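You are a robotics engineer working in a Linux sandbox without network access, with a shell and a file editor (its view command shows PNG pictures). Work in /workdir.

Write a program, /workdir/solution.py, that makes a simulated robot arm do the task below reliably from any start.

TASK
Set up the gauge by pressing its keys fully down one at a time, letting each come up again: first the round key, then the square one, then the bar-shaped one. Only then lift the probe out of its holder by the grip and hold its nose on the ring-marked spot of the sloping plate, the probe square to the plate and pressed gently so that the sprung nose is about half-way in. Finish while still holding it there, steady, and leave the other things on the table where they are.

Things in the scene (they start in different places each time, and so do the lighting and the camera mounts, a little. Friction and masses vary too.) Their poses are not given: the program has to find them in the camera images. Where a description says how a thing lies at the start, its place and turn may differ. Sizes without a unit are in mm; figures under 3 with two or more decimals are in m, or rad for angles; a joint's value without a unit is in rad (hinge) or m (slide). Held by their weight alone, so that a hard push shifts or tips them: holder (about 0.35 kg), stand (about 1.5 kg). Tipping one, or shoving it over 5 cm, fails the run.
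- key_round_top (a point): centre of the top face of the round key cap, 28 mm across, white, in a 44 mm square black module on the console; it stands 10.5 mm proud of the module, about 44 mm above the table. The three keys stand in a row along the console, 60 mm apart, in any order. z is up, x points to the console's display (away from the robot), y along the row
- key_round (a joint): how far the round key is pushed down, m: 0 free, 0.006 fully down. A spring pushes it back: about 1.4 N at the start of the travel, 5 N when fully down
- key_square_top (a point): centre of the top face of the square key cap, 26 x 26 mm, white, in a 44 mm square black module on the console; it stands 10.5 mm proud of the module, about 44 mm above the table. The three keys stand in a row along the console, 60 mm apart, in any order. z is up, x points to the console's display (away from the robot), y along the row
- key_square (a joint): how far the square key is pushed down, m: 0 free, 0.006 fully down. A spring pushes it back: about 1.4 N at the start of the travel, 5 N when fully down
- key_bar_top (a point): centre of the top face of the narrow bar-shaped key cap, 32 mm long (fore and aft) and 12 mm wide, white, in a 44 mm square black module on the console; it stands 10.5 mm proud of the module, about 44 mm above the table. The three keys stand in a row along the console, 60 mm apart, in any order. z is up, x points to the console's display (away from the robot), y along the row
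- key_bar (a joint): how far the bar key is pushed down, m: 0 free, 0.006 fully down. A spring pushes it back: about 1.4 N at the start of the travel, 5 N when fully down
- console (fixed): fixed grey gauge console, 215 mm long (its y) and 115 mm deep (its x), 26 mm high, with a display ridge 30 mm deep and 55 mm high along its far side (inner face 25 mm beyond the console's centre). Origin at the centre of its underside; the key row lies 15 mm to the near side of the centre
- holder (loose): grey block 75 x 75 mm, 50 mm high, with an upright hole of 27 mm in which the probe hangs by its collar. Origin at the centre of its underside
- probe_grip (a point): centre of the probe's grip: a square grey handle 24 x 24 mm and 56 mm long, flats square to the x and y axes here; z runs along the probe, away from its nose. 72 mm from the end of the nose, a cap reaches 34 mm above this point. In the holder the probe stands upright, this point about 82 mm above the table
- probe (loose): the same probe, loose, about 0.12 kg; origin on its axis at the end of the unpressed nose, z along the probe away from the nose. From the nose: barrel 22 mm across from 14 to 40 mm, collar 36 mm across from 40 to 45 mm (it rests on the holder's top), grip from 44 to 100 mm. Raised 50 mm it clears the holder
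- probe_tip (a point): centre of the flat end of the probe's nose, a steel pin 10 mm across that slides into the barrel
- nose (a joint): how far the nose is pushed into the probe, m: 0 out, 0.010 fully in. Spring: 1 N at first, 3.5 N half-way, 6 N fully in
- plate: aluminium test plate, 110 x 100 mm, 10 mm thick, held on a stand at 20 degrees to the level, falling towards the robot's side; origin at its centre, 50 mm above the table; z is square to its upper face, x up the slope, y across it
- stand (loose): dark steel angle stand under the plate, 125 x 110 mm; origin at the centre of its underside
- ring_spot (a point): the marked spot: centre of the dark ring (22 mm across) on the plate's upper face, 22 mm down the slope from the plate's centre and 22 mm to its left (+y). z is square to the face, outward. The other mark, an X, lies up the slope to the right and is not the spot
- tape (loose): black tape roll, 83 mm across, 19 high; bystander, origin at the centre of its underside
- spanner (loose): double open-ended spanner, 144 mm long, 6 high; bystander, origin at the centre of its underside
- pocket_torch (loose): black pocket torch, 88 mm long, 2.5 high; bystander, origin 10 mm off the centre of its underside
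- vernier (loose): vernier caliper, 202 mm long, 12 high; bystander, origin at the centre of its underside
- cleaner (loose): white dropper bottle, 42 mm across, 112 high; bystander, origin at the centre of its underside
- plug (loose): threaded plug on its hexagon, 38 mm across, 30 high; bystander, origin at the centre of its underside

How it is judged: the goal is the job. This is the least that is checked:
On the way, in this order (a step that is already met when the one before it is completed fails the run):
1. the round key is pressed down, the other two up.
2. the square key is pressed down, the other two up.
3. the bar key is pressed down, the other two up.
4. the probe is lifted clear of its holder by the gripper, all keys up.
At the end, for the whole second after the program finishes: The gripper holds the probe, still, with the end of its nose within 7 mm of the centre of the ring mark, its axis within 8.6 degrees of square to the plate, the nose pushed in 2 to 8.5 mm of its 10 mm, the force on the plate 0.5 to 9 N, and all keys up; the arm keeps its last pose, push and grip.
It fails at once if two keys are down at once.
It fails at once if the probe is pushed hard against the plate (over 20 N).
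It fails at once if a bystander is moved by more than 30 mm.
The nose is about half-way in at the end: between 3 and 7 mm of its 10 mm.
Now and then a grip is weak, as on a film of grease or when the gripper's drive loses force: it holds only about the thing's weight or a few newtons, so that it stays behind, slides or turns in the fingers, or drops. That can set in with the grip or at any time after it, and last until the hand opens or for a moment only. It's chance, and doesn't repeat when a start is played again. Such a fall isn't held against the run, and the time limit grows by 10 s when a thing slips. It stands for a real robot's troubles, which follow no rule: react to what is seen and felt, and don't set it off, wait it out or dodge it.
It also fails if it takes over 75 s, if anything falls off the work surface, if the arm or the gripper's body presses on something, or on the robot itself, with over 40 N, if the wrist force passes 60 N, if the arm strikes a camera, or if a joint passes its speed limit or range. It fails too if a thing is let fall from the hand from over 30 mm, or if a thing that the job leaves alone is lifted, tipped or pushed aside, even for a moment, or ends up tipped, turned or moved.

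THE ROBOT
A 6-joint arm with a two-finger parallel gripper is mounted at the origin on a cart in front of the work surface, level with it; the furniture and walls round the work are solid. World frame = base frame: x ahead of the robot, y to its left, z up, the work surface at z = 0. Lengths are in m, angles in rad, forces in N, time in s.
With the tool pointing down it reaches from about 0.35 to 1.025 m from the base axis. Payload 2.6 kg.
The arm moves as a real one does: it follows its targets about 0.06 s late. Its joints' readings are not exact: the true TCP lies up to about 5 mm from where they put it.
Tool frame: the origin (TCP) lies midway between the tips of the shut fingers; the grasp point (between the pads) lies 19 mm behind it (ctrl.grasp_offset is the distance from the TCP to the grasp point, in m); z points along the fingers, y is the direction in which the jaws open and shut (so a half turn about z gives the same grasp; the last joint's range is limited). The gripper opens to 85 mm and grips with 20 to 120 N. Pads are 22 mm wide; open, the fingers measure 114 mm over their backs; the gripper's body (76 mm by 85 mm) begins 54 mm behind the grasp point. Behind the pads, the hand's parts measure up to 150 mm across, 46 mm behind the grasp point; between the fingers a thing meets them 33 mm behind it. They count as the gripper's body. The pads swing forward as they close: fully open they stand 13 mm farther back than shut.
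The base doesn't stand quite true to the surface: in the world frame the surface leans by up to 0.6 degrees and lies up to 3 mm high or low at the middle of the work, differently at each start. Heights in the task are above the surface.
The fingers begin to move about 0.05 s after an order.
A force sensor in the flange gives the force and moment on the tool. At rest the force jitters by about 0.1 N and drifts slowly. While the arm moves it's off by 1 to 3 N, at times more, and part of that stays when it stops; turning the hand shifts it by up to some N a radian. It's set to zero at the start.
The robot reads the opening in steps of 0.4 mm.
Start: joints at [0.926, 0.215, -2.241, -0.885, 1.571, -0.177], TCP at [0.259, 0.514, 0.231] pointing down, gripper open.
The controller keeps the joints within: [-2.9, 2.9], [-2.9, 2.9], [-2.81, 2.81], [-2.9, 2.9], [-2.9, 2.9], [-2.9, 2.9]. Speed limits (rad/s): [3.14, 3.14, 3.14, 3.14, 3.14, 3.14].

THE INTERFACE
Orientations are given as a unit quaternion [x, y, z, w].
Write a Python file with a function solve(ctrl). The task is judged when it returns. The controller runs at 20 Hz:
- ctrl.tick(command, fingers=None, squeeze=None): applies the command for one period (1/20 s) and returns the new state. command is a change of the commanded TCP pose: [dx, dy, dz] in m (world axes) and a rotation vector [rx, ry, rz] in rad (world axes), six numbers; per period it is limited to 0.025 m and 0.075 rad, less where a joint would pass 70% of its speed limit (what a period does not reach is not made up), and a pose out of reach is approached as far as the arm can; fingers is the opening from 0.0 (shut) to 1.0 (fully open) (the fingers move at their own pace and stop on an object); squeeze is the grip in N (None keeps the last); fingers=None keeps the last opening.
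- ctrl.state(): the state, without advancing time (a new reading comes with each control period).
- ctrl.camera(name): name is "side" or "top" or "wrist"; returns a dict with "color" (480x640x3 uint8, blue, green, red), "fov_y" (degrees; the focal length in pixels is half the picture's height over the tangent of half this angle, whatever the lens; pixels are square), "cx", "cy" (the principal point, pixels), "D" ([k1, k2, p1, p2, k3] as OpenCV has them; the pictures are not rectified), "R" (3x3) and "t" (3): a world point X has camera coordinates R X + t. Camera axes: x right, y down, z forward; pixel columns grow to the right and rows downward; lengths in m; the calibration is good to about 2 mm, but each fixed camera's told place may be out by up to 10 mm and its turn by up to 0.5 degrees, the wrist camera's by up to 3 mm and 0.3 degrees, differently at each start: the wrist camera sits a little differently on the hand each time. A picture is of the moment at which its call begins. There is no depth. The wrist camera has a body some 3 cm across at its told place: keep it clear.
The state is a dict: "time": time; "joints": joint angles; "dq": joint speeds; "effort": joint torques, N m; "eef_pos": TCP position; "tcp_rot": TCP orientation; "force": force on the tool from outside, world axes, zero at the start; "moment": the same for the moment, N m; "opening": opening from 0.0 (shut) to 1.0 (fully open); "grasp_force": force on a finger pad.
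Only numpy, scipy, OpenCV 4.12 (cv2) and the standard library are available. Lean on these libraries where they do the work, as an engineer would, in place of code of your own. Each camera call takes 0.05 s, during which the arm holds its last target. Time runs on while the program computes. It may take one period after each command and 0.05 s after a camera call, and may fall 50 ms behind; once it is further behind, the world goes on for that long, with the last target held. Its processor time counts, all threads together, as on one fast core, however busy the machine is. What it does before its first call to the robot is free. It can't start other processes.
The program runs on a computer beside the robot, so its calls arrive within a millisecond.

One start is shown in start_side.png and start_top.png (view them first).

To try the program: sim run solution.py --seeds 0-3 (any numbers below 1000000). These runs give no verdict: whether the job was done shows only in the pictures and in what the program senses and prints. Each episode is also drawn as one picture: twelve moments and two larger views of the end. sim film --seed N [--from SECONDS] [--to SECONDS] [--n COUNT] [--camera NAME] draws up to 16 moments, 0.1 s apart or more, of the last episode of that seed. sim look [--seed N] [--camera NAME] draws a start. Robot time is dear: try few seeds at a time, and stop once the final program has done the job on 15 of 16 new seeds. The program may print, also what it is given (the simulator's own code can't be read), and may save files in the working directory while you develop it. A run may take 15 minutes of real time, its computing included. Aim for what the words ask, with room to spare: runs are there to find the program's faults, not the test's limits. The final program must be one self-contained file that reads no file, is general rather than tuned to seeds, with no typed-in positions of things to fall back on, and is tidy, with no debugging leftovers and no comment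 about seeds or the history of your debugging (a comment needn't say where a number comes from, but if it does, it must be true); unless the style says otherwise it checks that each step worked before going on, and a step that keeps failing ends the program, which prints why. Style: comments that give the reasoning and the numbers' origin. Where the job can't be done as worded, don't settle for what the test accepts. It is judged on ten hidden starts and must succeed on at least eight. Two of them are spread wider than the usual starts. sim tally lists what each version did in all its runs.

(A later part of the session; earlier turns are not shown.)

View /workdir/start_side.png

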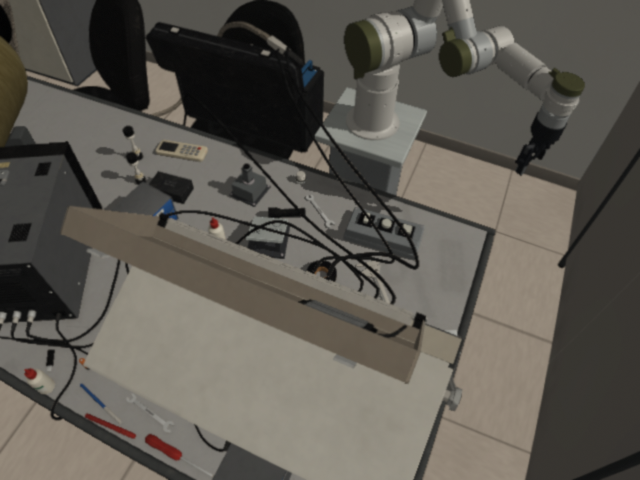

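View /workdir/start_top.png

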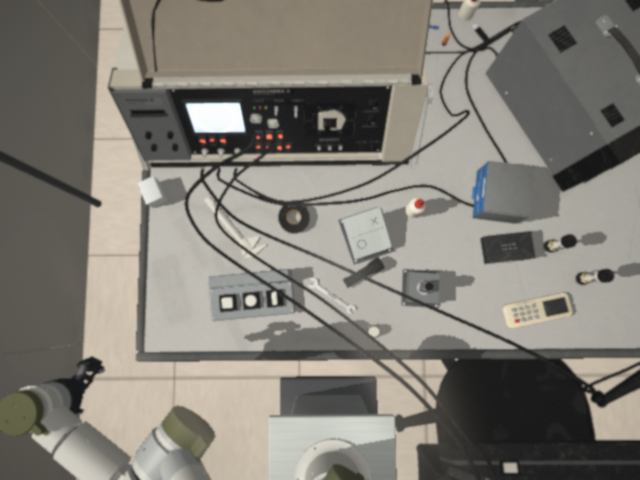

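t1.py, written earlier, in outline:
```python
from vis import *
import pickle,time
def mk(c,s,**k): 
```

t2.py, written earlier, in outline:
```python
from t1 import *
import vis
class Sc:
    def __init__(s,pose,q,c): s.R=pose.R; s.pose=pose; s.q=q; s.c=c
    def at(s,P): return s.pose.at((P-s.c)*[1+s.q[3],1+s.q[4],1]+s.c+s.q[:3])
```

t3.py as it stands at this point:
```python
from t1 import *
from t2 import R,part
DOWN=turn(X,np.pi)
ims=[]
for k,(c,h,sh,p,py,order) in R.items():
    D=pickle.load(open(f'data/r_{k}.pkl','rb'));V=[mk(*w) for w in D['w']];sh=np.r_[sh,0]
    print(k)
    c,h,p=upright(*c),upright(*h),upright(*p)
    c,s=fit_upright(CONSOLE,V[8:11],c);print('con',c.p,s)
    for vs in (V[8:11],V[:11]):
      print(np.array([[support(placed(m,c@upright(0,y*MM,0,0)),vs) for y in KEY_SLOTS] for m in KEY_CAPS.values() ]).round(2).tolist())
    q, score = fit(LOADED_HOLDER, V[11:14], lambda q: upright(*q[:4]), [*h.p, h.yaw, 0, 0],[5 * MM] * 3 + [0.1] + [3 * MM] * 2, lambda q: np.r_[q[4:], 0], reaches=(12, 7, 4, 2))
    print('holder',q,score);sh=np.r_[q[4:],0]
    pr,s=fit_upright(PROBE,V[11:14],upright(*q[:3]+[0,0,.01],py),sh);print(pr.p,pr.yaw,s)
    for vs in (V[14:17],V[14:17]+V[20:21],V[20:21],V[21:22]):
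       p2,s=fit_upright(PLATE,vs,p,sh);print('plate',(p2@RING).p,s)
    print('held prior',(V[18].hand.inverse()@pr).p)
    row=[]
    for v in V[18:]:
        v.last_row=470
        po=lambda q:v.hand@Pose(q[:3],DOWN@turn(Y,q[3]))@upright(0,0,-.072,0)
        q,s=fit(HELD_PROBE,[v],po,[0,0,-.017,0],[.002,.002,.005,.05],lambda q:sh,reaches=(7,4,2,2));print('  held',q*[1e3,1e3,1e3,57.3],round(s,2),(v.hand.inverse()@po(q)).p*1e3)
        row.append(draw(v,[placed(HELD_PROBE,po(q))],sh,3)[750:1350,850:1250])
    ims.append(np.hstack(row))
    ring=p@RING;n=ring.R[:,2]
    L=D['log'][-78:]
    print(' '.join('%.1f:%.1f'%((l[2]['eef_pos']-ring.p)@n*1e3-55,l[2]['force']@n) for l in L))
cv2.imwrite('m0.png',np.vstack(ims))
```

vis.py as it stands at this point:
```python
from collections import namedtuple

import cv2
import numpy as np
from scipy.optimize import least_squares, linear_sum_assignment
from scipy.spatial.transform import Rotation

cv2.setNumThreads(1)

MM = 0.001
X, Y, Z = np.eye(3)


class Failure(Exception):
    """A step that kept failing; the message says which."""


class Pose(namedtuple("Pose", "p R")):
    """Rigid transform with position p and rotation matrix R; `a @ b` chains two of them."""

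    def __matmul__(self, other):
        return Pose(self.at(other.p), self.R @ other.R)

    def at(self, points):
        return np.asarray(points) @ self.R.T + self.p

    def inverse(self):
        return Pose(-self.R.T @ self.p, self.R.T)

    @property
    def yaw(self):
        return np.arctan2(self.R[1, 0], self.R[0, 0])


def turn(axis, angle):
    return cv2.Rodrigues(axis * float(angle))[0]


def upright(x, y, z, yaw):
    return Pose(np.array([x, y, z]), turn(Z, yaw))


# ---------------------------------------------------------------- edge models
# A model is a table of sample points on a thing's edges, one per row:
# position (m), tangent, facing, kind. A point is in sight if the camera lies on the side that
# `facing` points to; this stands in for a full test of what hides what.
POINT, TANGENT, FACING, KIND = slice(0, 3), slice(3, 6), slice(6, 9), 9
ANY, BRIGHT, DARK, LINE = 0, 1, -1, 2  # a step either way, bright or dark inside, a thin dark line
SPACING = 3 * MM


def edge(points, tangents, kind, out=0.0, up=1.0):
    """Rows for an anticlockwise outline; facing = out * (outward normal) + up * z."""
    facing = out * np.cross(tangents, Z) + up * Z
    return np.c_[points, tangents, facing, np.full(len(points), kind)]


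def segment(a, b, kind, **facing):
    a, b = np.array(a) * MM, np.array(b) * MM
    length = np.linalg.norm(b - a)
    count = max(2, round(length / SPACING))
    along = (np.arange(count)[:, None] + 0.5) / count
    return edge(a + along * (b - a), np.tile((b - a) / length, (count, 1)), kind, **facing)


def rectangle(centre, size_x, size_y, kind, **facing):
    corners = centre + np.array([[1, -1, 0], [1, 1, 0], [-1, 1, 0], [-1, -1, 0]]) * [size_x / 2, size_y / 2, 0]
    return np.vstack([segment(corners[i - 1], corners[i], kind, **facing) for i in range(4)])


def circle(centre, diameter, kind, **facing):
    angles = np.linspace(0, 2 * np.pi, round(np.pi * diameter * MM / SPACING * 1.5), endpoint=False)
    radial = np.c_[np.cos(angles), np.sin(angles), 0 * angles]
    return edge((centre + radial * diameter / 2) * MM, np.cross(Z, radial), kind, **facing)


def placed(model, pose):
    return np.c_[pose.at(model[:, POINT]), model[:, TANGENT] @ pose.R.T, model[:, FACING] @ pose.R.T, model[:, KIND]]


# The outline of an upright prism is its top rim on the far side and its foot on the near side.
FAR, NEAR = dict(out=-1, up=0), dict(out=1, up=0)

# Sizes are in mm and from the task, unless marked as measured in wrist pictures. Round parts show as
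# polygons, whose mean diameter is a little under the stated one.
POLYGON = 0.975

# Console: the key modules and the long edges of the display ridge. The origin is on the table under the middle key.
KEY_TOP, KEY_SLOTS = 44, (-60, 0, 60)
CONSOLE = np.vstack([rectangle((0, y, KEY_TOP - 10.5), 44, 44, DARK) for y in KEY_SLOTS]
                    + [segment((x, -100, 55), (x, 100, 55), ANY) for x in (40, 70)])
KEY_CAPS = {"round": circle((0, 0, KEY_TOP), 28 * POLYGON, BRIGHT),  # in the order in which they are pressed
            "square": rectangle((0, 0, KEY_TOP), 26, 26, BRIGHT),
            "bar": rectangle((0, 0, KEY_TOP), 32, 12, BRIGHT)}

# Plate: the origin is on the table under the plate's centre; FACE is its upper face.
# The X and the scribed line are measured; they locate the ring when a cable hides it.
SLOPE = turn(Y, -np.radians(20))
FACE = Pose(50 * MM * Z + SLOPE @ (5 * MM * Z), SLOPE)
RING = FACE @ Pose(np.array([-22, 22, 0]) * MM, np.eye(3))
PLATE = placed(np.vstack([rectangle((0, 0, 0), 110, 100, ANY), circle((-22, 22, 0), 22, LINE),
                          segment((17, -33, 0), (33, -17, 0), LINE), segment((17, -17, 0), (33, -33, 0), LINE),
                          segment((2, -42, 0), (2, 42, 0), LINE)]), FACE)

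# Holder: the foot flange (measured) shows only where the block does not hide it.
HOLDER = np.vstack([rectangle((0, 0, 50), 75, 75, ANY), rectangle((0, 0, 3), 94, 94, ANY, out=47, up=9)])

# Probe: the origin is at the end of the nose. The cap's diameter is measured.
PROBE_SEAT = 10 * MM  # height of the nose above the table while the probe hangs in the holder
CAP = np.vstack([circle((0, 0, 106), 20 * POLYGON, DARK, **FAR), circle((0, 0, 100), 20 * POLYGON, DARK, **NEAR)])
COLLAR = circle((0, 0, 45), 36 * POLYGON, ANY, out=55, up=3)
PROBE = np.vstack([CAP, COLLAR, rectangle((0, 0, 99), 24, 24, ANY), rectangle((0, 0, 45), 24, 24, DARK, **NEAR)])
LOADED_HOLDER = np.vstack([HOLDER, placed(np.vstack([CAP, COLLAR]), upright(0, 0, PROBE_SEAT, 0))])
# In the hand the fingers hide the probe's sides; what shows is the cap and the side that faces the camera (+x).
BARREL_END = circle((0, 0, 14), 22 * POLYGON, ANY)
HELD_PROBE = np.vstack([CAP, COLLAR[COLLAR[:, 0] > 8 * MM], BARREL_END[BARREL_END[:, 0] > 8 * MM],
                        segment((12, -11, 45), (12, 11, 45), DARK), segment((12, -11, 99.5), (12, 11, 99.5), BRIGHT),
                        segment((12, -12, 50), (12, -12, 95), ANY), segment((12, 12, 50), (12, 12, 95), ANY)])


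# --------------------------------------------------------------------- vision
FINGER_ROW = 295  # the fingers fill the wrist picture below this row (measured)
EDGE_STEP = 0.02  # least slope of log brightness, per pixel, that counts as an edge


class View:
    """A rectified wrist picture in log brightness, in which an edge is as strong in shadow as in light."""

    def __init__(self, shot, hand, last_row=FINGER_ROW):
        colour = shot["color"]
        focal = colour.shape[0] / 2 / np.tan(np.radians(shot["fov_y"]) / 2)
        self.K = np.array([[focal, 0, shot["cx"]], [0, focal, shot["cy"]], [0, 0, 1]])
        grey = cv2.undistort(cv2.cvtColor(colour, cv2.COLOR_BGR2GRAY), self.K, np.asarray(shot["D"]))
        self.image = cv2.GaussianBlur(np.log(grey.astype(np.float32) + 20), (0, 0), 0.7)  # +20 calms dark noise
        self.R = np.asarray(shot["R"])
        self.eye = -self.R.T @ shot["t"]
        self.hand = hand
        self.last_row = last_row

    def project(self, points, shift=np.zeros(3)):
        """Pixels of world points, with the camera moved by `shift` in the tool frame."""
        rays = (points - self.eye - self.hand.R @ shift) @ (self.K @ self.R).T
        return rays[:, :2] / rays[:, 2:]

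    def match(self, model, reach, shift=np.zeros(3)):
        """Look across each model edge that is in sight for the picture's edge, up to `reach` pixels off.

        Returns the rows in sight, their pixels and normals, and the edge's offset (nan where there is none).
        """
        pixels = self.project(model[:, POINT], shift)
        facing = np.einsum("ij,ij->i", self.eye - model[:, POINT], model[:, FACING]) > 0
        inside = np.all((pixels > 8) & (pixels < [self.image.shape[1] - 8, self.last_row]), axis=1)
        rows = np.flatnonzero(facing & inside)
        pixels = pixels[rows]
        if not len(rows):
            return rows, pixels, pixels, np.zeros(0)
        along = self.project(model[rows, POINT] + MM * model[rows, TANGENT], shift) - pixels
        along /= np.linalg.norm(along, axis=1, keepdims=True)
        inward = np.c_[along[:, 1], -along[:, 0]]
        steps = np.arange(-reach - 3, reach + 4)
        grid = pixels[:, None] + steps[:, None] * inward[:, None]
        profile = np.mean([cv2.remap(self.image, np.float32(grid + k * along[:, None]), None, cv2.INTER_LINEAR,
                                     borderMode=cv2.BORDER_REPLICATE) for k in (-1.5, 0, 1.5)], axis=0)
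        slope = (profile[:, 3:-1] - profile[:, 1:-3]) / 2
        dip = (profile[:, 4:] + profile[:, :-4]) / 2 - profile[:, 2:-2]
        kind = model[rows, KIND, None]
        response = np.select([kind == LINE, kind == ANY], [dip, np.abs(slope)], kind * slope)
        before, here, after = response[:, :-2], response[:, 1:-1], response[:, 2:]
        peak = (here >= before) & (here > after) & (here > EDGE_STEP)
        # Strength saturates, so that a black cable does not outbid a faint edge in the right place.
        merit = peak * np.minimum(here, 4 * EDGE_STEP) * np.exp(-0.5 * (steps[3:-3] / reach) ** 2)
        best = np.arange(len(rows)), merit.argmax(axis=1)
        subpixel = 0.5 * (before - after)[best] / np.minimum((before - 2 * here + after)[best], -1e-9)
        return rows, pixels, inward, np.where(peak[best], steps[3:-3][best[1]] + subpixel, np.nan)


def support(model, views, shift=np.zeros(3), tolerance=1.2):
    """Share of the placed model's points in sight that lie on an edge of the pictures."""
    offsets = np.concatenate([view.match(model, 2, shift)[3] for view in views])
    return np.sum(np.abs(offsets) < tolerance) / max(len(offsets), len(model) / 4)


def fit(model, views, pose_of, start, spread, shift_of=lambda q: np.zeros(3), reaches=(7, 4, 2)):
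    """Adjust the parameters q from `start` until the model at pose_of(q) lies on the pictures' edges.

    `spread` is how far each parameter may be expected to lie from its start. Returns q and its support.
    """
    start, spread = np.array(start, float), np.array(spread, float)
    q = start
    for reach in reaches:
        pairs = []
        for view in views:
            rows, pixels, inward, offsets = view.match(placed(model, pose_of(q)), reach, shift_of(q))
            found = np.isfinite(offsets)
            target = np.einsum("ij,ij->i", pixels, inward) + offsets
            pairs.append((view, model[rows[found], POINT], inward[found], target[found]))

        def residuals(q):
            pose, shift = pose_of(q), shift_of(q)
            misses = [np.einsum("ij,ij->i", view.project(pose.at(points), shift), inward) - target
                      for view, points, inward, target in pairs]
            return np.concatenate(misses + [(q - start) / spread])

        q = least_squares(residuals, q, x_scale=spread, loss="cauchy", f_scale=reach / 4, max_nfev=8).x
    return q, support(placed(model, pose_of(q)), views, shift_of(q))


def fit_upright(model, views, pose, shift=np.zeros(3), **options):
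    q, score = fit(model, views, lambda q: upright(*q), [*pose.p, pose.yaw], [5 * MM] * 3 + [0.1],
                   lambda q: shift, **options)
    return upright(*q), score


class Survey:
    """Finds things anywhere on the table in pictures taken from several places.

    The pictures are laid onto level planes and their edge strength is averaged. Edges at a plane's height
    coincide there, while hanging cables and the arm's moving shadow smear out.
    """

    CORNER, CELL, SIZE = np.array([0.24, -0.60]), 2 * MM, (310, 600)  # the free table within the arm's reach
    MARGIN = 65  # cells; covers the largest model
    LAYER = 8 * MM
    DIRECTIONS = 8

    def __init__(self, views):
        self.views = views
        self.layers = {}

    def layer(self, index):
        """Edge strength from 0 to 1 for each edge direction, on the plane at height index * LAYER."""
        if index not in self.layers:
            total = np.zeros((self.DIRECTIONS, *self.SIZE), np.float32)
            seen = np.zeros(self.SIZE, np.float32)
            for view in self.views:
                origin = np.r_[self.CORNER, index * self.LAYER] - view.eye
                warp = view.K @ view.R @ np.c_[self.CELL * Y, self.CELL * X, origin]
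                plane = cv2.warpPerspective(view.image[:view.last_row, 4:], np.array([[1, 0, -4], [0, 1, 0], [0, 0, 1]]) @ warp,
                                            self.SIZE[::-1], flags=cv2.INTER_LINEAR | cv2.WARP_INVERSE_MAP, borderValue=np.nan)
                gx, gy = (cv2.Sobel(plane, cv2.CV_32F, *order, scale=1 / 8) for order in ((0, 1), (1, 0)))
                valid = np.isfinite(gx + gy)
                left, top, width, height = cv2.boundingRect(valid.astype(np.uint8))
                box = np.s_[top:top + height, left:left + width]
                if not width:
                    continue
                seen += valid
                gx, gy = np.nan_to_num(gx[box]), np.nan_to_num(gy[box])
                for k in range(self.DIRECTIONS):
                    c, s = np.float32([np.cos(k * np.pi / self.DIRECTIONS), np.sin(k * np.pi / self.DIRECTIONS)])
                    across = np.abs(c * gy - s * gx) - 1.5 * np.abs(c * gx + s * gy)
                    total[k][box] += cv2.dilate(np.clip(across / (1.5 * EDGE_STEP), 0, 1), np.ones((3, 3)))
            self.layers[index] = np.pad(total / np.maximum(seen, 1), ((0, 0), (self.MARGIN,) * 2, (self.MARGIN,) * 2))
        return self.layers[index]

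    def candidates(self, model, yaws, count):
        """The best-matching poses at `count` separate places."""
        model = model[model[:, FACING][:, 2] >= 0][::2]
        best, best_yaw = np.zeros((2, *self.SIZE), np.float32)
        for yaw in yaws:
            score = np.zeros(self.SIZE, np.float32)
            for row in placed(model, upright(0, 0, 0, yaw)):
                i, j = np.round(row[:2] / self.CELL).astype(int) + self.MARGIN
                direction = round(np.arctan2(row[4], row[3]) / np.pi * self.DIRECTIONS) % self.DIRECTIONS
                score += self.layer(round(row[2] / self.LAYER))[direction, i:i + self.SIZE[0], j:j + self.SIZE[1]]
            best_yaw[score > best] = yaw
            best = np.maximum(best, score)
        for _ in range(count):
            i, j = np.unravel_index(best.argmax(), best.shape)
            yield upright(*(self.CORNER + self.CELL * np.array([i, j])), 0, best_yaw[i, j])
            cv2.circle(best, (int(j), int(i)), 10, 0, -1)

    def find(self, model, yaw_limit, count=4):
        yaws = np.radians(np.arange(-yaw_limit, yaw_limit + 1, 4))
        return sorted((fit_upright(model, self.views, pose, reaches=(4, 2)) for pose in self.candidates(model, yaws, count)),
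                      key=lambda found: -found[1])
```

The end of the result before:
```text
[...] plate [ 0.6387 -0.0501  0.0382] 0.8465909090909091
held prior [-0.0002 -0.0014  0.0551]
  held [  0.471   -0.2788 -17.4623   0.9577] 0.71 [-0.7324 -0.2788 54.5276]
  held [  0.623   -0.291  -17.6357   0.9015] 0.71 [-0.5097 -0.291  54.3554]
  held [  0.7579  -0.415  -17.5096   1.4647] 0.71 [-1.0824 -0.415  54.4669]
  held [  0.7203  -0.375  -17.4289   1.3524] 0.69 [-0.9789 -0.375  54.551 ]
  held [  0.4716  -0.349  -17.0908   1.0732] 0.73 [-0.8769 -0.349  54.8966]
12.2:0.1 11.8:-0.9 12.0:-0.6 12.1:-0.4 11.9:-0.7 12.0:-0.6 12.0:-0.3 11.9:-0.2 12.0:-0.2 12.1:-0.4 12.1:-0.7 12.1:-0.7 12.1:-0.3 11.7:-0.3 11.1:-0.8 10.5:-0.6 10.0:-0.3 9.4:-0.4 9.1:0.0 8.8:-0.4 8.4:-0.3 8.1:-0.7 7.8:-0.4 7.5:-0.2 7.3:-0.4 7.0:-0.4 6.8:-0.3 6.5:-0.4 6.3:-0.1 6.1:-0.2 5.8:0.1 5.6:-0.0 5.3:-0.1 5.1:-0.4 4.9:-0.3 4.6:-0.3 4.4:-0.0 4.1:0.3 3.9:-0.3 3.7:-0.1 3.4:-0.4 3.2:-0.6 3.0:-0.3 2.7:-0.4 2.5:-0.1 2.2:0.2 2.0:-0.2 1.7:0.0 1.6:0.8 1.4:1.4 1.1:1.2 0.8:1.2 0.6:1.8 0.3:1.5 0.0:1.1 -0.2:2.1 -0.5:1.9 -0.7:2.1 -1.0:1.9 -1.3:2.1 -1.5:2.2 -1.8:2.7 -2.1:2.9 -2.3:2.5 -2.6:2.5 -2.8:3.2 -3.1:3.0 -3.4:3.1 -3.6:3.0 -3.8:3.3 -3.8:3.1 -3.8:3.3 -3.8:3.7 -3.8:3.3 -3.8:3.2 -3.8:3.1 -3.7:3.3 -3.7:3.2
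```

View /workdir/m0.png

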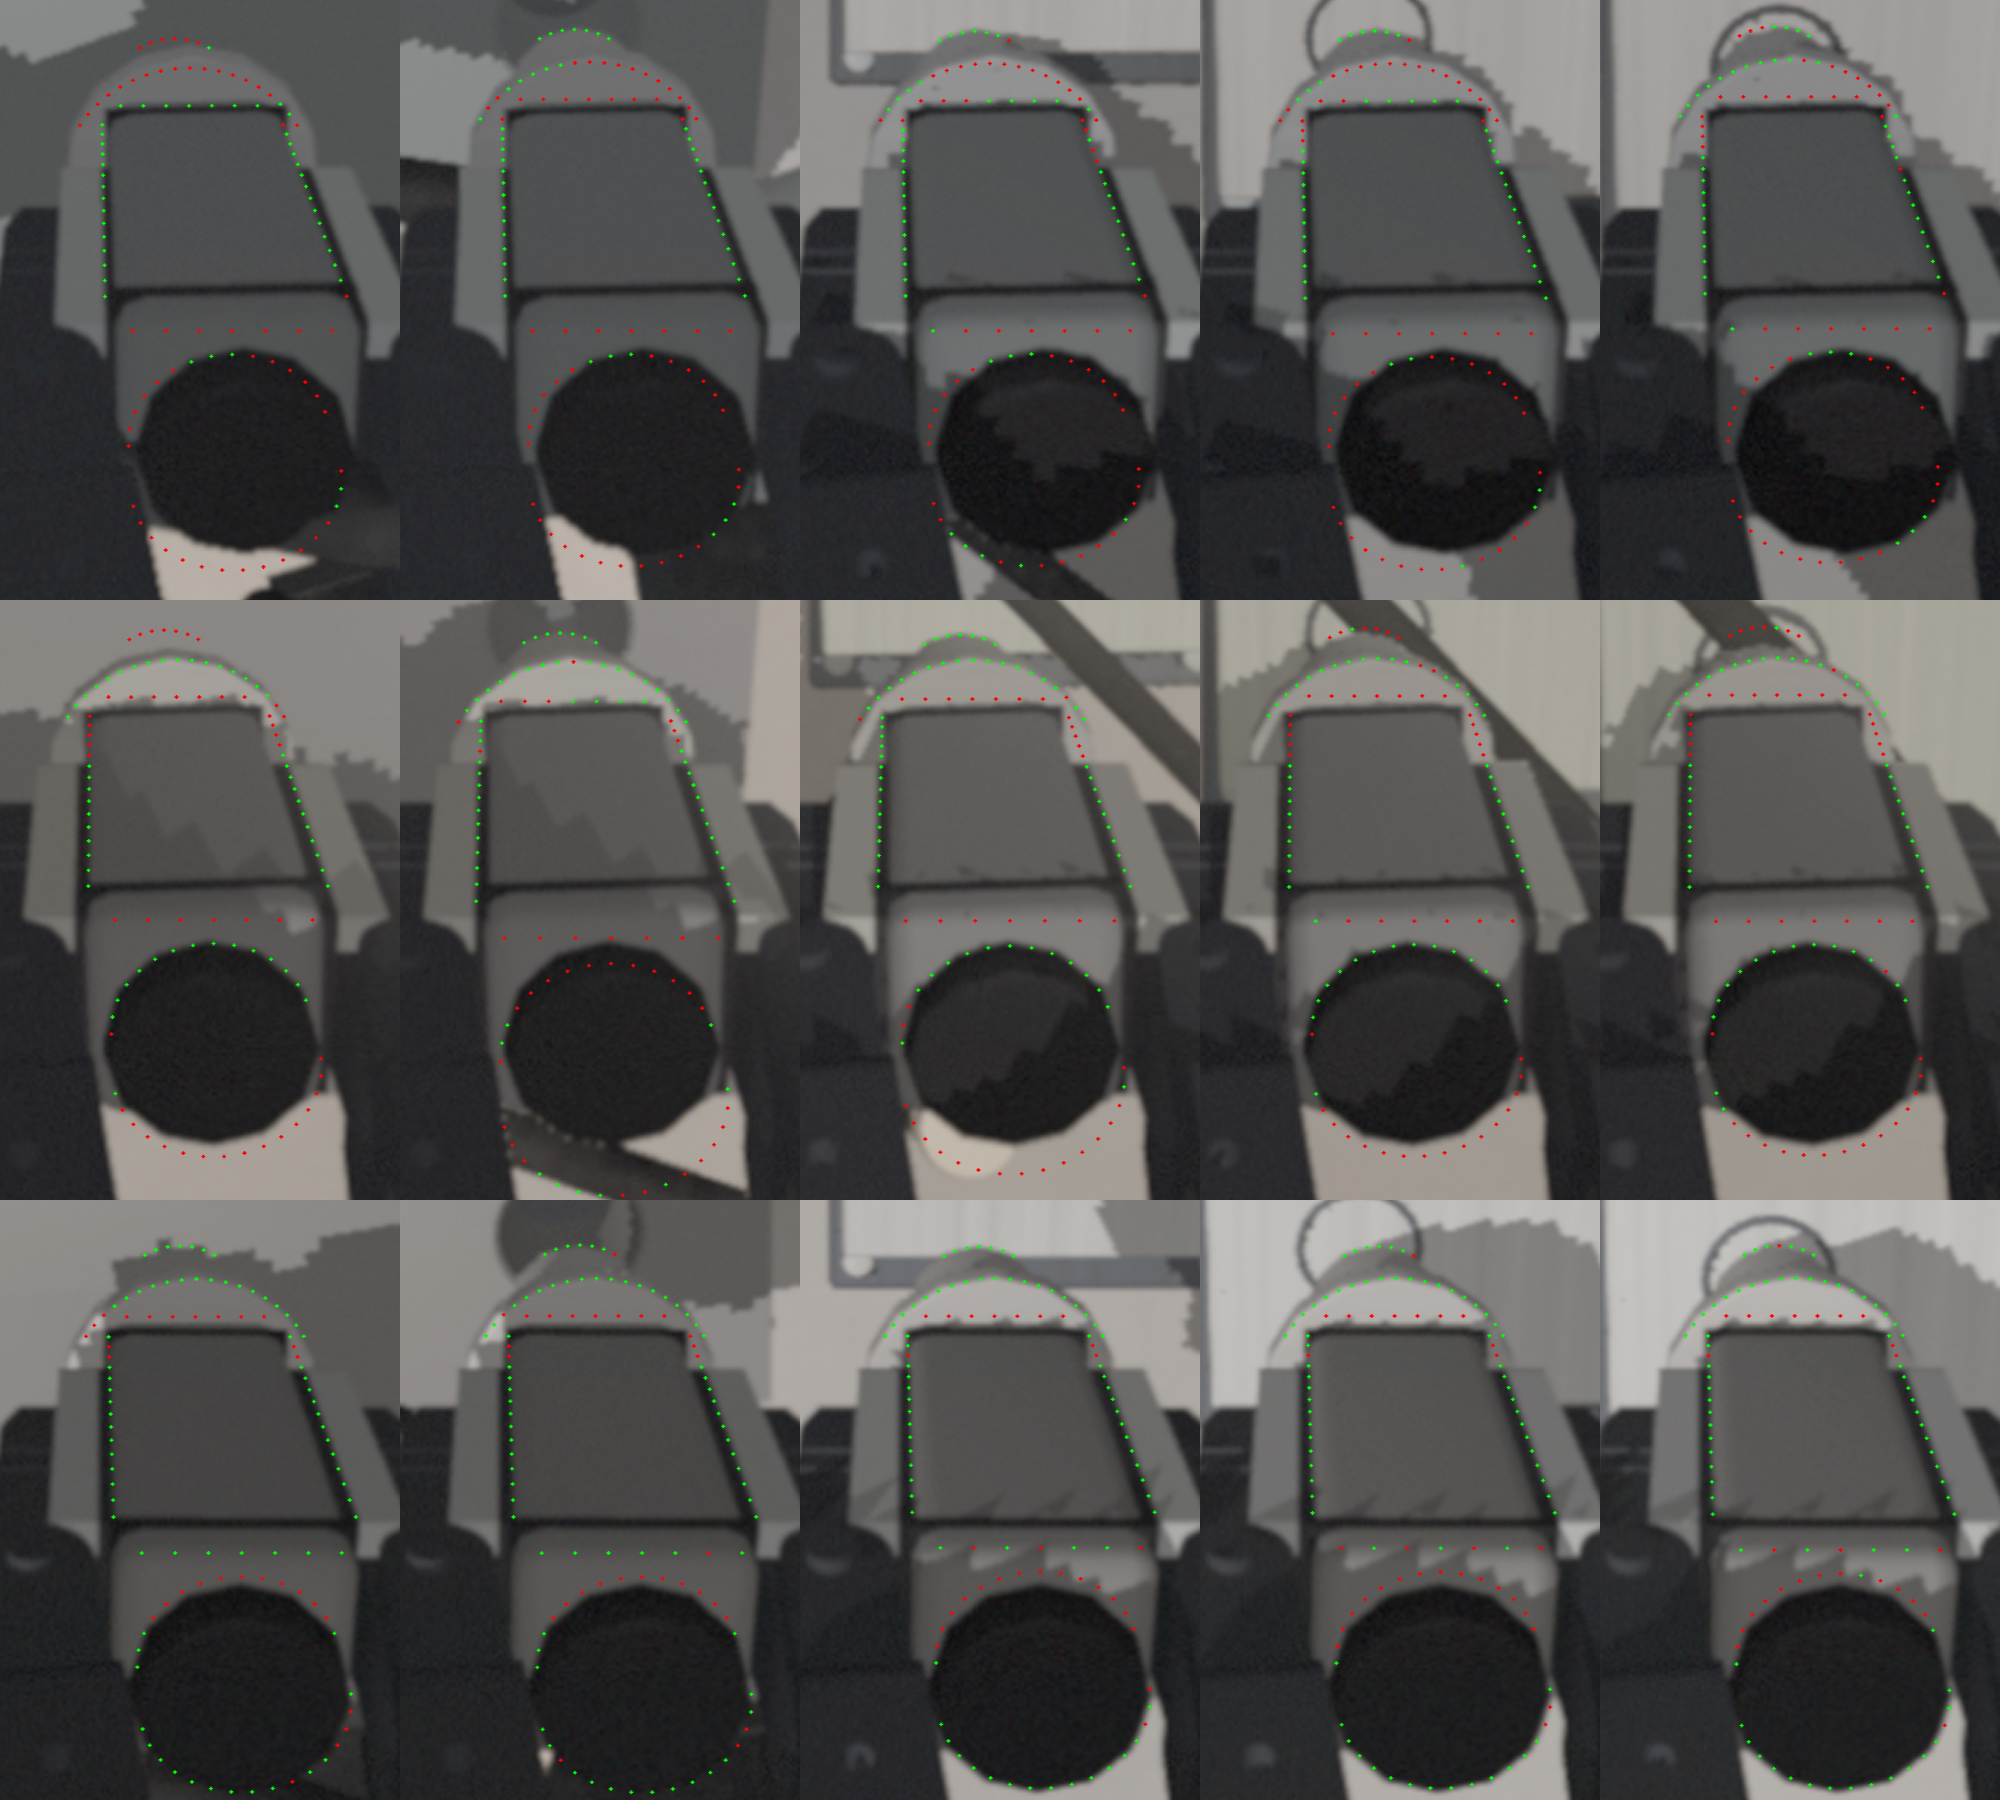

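```bash
cd /workdir; cat > t4.py <<'E'
from t1 import *
from t2 import R
DOWN=turn(X,np.pi)
def parts(g):
    capd,capt,capb,top,base,cold,bar=g
    c=lambda z,d,k,n,**f:(lambda a:edge((np.array([0,0,z])+np.c_[np.cos(a),np.sin(a),0*a]*d/2)*MM,np.c_[-np.sin(a),np.cos(a),0*a],k,**f))(n)
    full=np.linspace(0,2*np.pi,30,endpoint=False);arc=np.linspace(-.9,.9,15)
    return np.vstack([c(capt,capd,DARK,full,**FAR),c(capb,capd,DARK,full,**NEAR),c(45,cold,ANY,arc),c(bar,21.5,ANY,arc[3:-3]),
      segment((12,-10,base),(12,10,base),LINE),segment((12,-10,top),(12,10,top),LINE)])
data=[]
for k,(c,h,sh,p,py,order) in R.items():
    D=pickle.load(open(f'data/r_{k}.pkl','rb'));V=[mk(*w) for w in D['w']]
    q, score = fit(LOADED_HOLDER, V[11:14], lambda q: upright(*q[:4]), [*h, 0, 0],[5 * MM] * 3 + [0.1] + [3 * MM] * 2, lambda q: np.r_[q[4:], 0], reaches=(12, 7, 4, 2))
    sh=np.r_[q[4:],0]
    pr,s=fit_upright(PROBE,V[11:14],upright(*q[:3]+[0,0,.01],py),sh)
    pri=(V[18].hand.inverse()@pr).p+[0,0,-.072]
    for v in V[18:]: v.last_row=470
    data.append((V[19:],sh,pri))
g0=np.array([19.3,106,100,96,47,35.1,14.]);x=np.r_[g0,np.concatenate([np.r_[d[2]*1e3,0,0,0] for d in data])];x0=x.copy()
def po(v,q): return v.hand@Pose(q[:3]*MM,DOWN@Rotation.from_rotvec(np.radians(q[3:])).as_matrix())@upright(0,0,-.072,0)
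for reach in (9,7,4,3,2):
    M=[]
    for i,(V,sh,pri) in enumerate(data):
        for v in V:
            r,px,n,o=v.match(placed(parts(x[:7]),po(v,x[7+6*i:13+6*i])),reach,sh);f=np.isfinite(o)
            M.append((i,v,sh,r[f],n[f],((px*n).sum(1)+o)[f]))
    def res(x):
        m=parts(x[:7])
        return np.concatenate([(v.project(po(v,x[7+6*i:13+6*i]).at(m[r,:3]),sh)*n).sum(1)-t for i,v,sh,r,n,t in M])
    w=np.r_[.3,3,.5,.2,.2,1,.3,np.tile([1.5,.5,1,2,2,.2],3)]
    x=least_squares(lambda x:np.r_[np.arcsinh(res(x)*2/reach*2)*reach/4,(x-x0)*w],x).x
print(x[:7],'\n',x[7:].reshape(3,6),'\n',x0[7:].reshape(3,6))
cv2.imwrite('m0.png',np.vstack([np.hstack([draw(v,[placed(parts(x[:7]),po(v,x[7+6*i:13+6*i]))],sh,3)[750:1350,850:1250] for v in V]) for i,(V,sh,pri) in enumerate(data)]))
E
python3 t4.py
```

View /workdir/m0.png

```text
[ 19.8343 105.5716 101.5404  94.2194  50.274   35.0289  16.3582] 
 [[  1.6544   0.6603 -14.2004   0.4371   0.319    1.1641]
 [  0.3569   0.0122 -12.1487   0.0886   0.7522   2.0132]
 [ -0.0688  -0.5671 -16.3877   0.3027   0.1735  -0.4714]] 
 [[  1.3923  -0.2274 -15.0635   0.       0.       0.    ]
 [  0.1437  -0.2622 -12.985    0.       0.       0.    ]
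 [ -0.2208  -1.4216 -16.9028   0.       0.       0.    ]]
```

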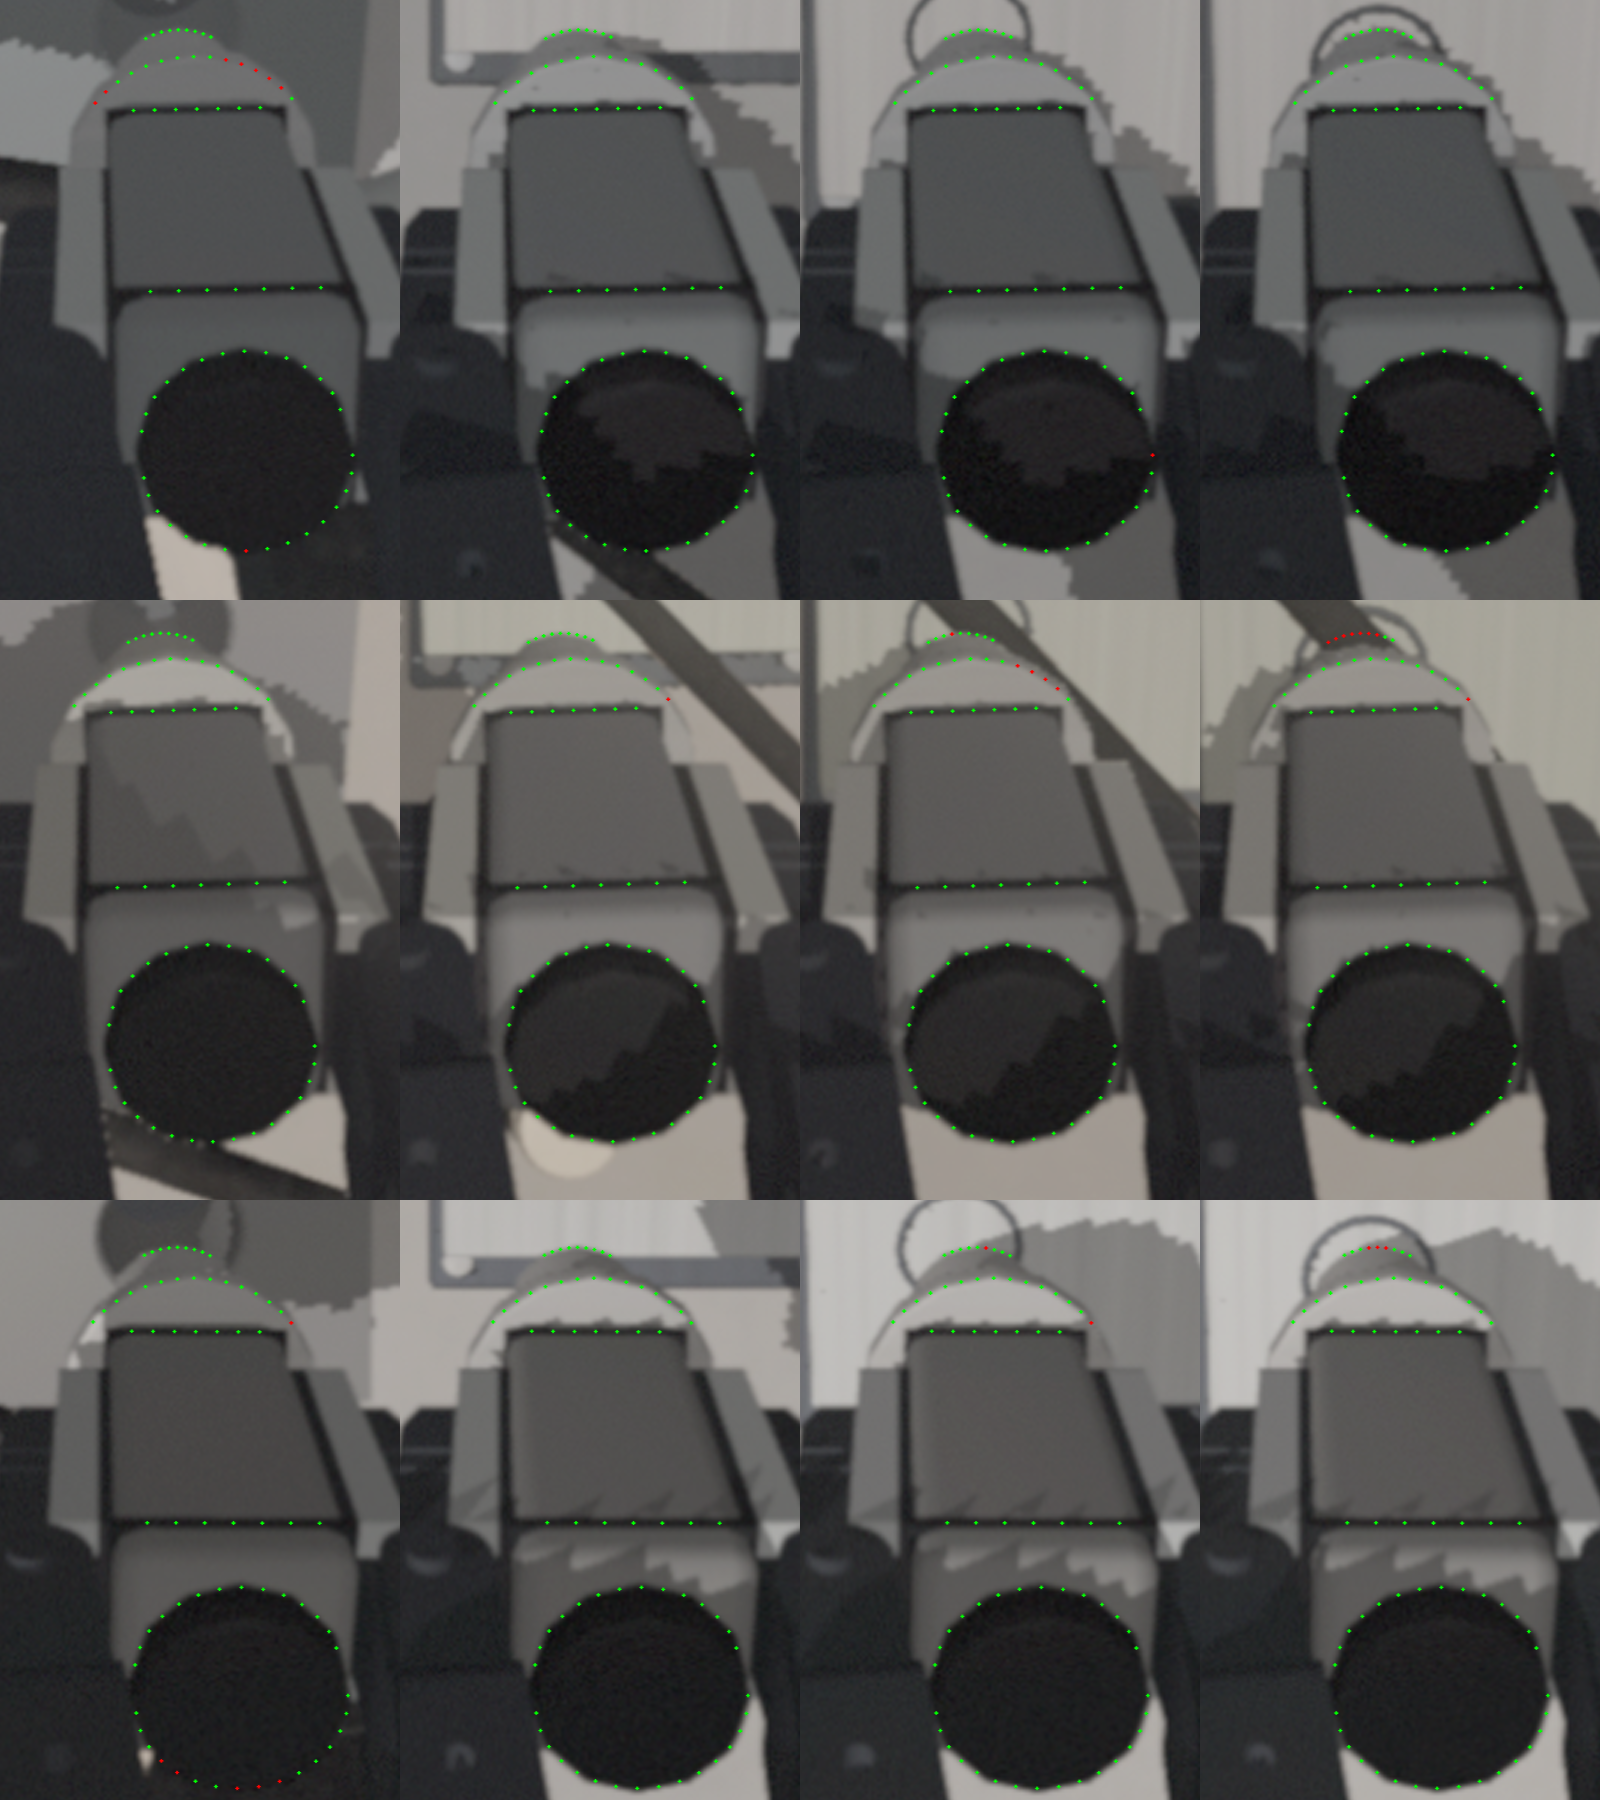

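```bash
cd /workdir; python3 - <<'E'
s=open('vis.py').read()
a=s.index("# Probe: the origin"); b=s.index("# --------------------------------------------------------------------- vision")
s=s[:a]+'''# Probe: the origin is at the end of the nose. Measured: the cap, and the two dark lines round the grip.
PROBE_SEAT = 10 * MM  # height of the nose above the table while the probe hangs in the holder
GRIP_CENTRE, COLLAR_TOP, GRIP_LINES = 72, 45, (50, 94)
CAP = np.vstack([circle((0, 0, 105.5), 19.8, DARK, **FAR), circle((0, 0, 101.5), 19.8, DARK, **NEAR)])
COLLAR = circle((0, 0, COLLAR_TOP), 36 * POLYGON, ANY, out=55, up=3)
PROBE = np.vstack([CAP, COLLAR, rectangle((0, 0, GRIP_LINES[1]), 24, 24, ANY),
                   rectangle((0, 0, GRIP_LINES[0]), 24, 24, DARK, **NEAR)])
LOADED_HOLDER = np.vstack([HOLDER, placed(np.vstack([CAP, COLLAR]), upright(0, 0, PROBE_SEAT, 0))])
# In the hand the fingers hide the probe's sides; what shows is the cap and the side that faces the camera (+x).
BARREL_END = circle((0, 0, 16), 22 * POLYGON, ANY)
HELD_PROBE = np.vstack([CAP, COLLAR[COLLAR[:, 0] > 11 * MM], BARREL_END[BARREL_END[:, 0] > 8 * MM]]
                       + 2 * [segment((12, -10, z), (12, 10, z), LINE) for z in GRIP_LINES])  # the surest edges count twice


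'''+s[b:]
s=s.replace("rectangle((0, 0, 0), 110, 100, ANY)","rectangle((0, 0, 0), 110, 100, ANY)")
open('vis.py','w').write(s)
E
cat > t5.py <<'E'
from t1 import *
from t2 import R
for k,(c,h,sh,p,py,order) in R.items():
    D=pickle.load(open(f'data/r_{k}.pkl','rb'));V=[mk(*w) for w in D['w']]
    c,s=fit_upright(CONSOLE,V[8:11],upright(*c))
    for mode in (0,1,2):
      t=time.process_time();T=np.zeros((3,3))
      for v in V[8:11]:
        cv,_=fit_upright(CONSOLE,[v],c,reaches=(4,2))
        for i,m in enumerate(KEY_CAPS.values()):
          for j,y in enumerate(KEY_SLOTS):
            sl=cv@upright(0,y*MM,0,0)
            if mode==0: T[i,j]+=support(placed(m,sl),[v])/3
            elif mode==1:
                q,s=fit(m,[v],lambda q:sl@upright(*q,0,0),[0,0],[.5*MM]*2,reaches=(3,));T[i,j]+=support(placed(m,sl@upright(*q,0,0)),[v],tolerance=.8)/3
            else:
                o=np.array([v.match(placed(m,sl@upright(0,0,-z*MM,0)),2)[3] for z in (0,10.5)]) if 1 else 0
                T[i,j]+=np.mean((np.abs(o)<1).any(0))/3
      print(mode,T.round(2).tolist(),time.process_time()-t)
E
python3 t5.py
```

```text
0 [[0.23, 0.33, 0.1], [0.42, 0.23, 0.07], [0.04, 0.07, 0.59]] 0.05074391
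1 [[0.23, 0.36, 0.09], [0.53, 0.14, 0.08], [0.12, 0.07, 0.79]] 0.18541898000000012
2 [[0.36, 0.46, 0.16], [0.56, 0.32, 0.12], [0.16, 0.14, 0.57]] 0.06087058999999995
0 [[0.78, 0.02, 0.4], [0.36, 0.02, 0.68], [0.04, 0.98, 0.0]] 0.05056348100000019
1 [[0.95, 0.04, 0.35], [0.24, 0.01, 0.73], [0.07, 0.84, 0.06]] 0.169766592
2 [[0.65, 0.07, 0.44], [0.35, 0.02, 0.65], [0.12, 0.9, 0.09]] 0.06051206400000009
0 [[0.05, 0.7, 0.43], [0.03, 0.3, 0.82], [0.48, 0.03, 0.02]] 0.05393725599999977
1 [[0.05, 0.72, 0.35], [0.04, 0.24, 0.95], [0.78, 0.07, 0.07]] 0.1762917129999999
2 [[0.09, 0.64, 0.48], [0.12, 0.4, 0.79], [0.5, 0.13, 0.11]] 0.06371788999999994
```

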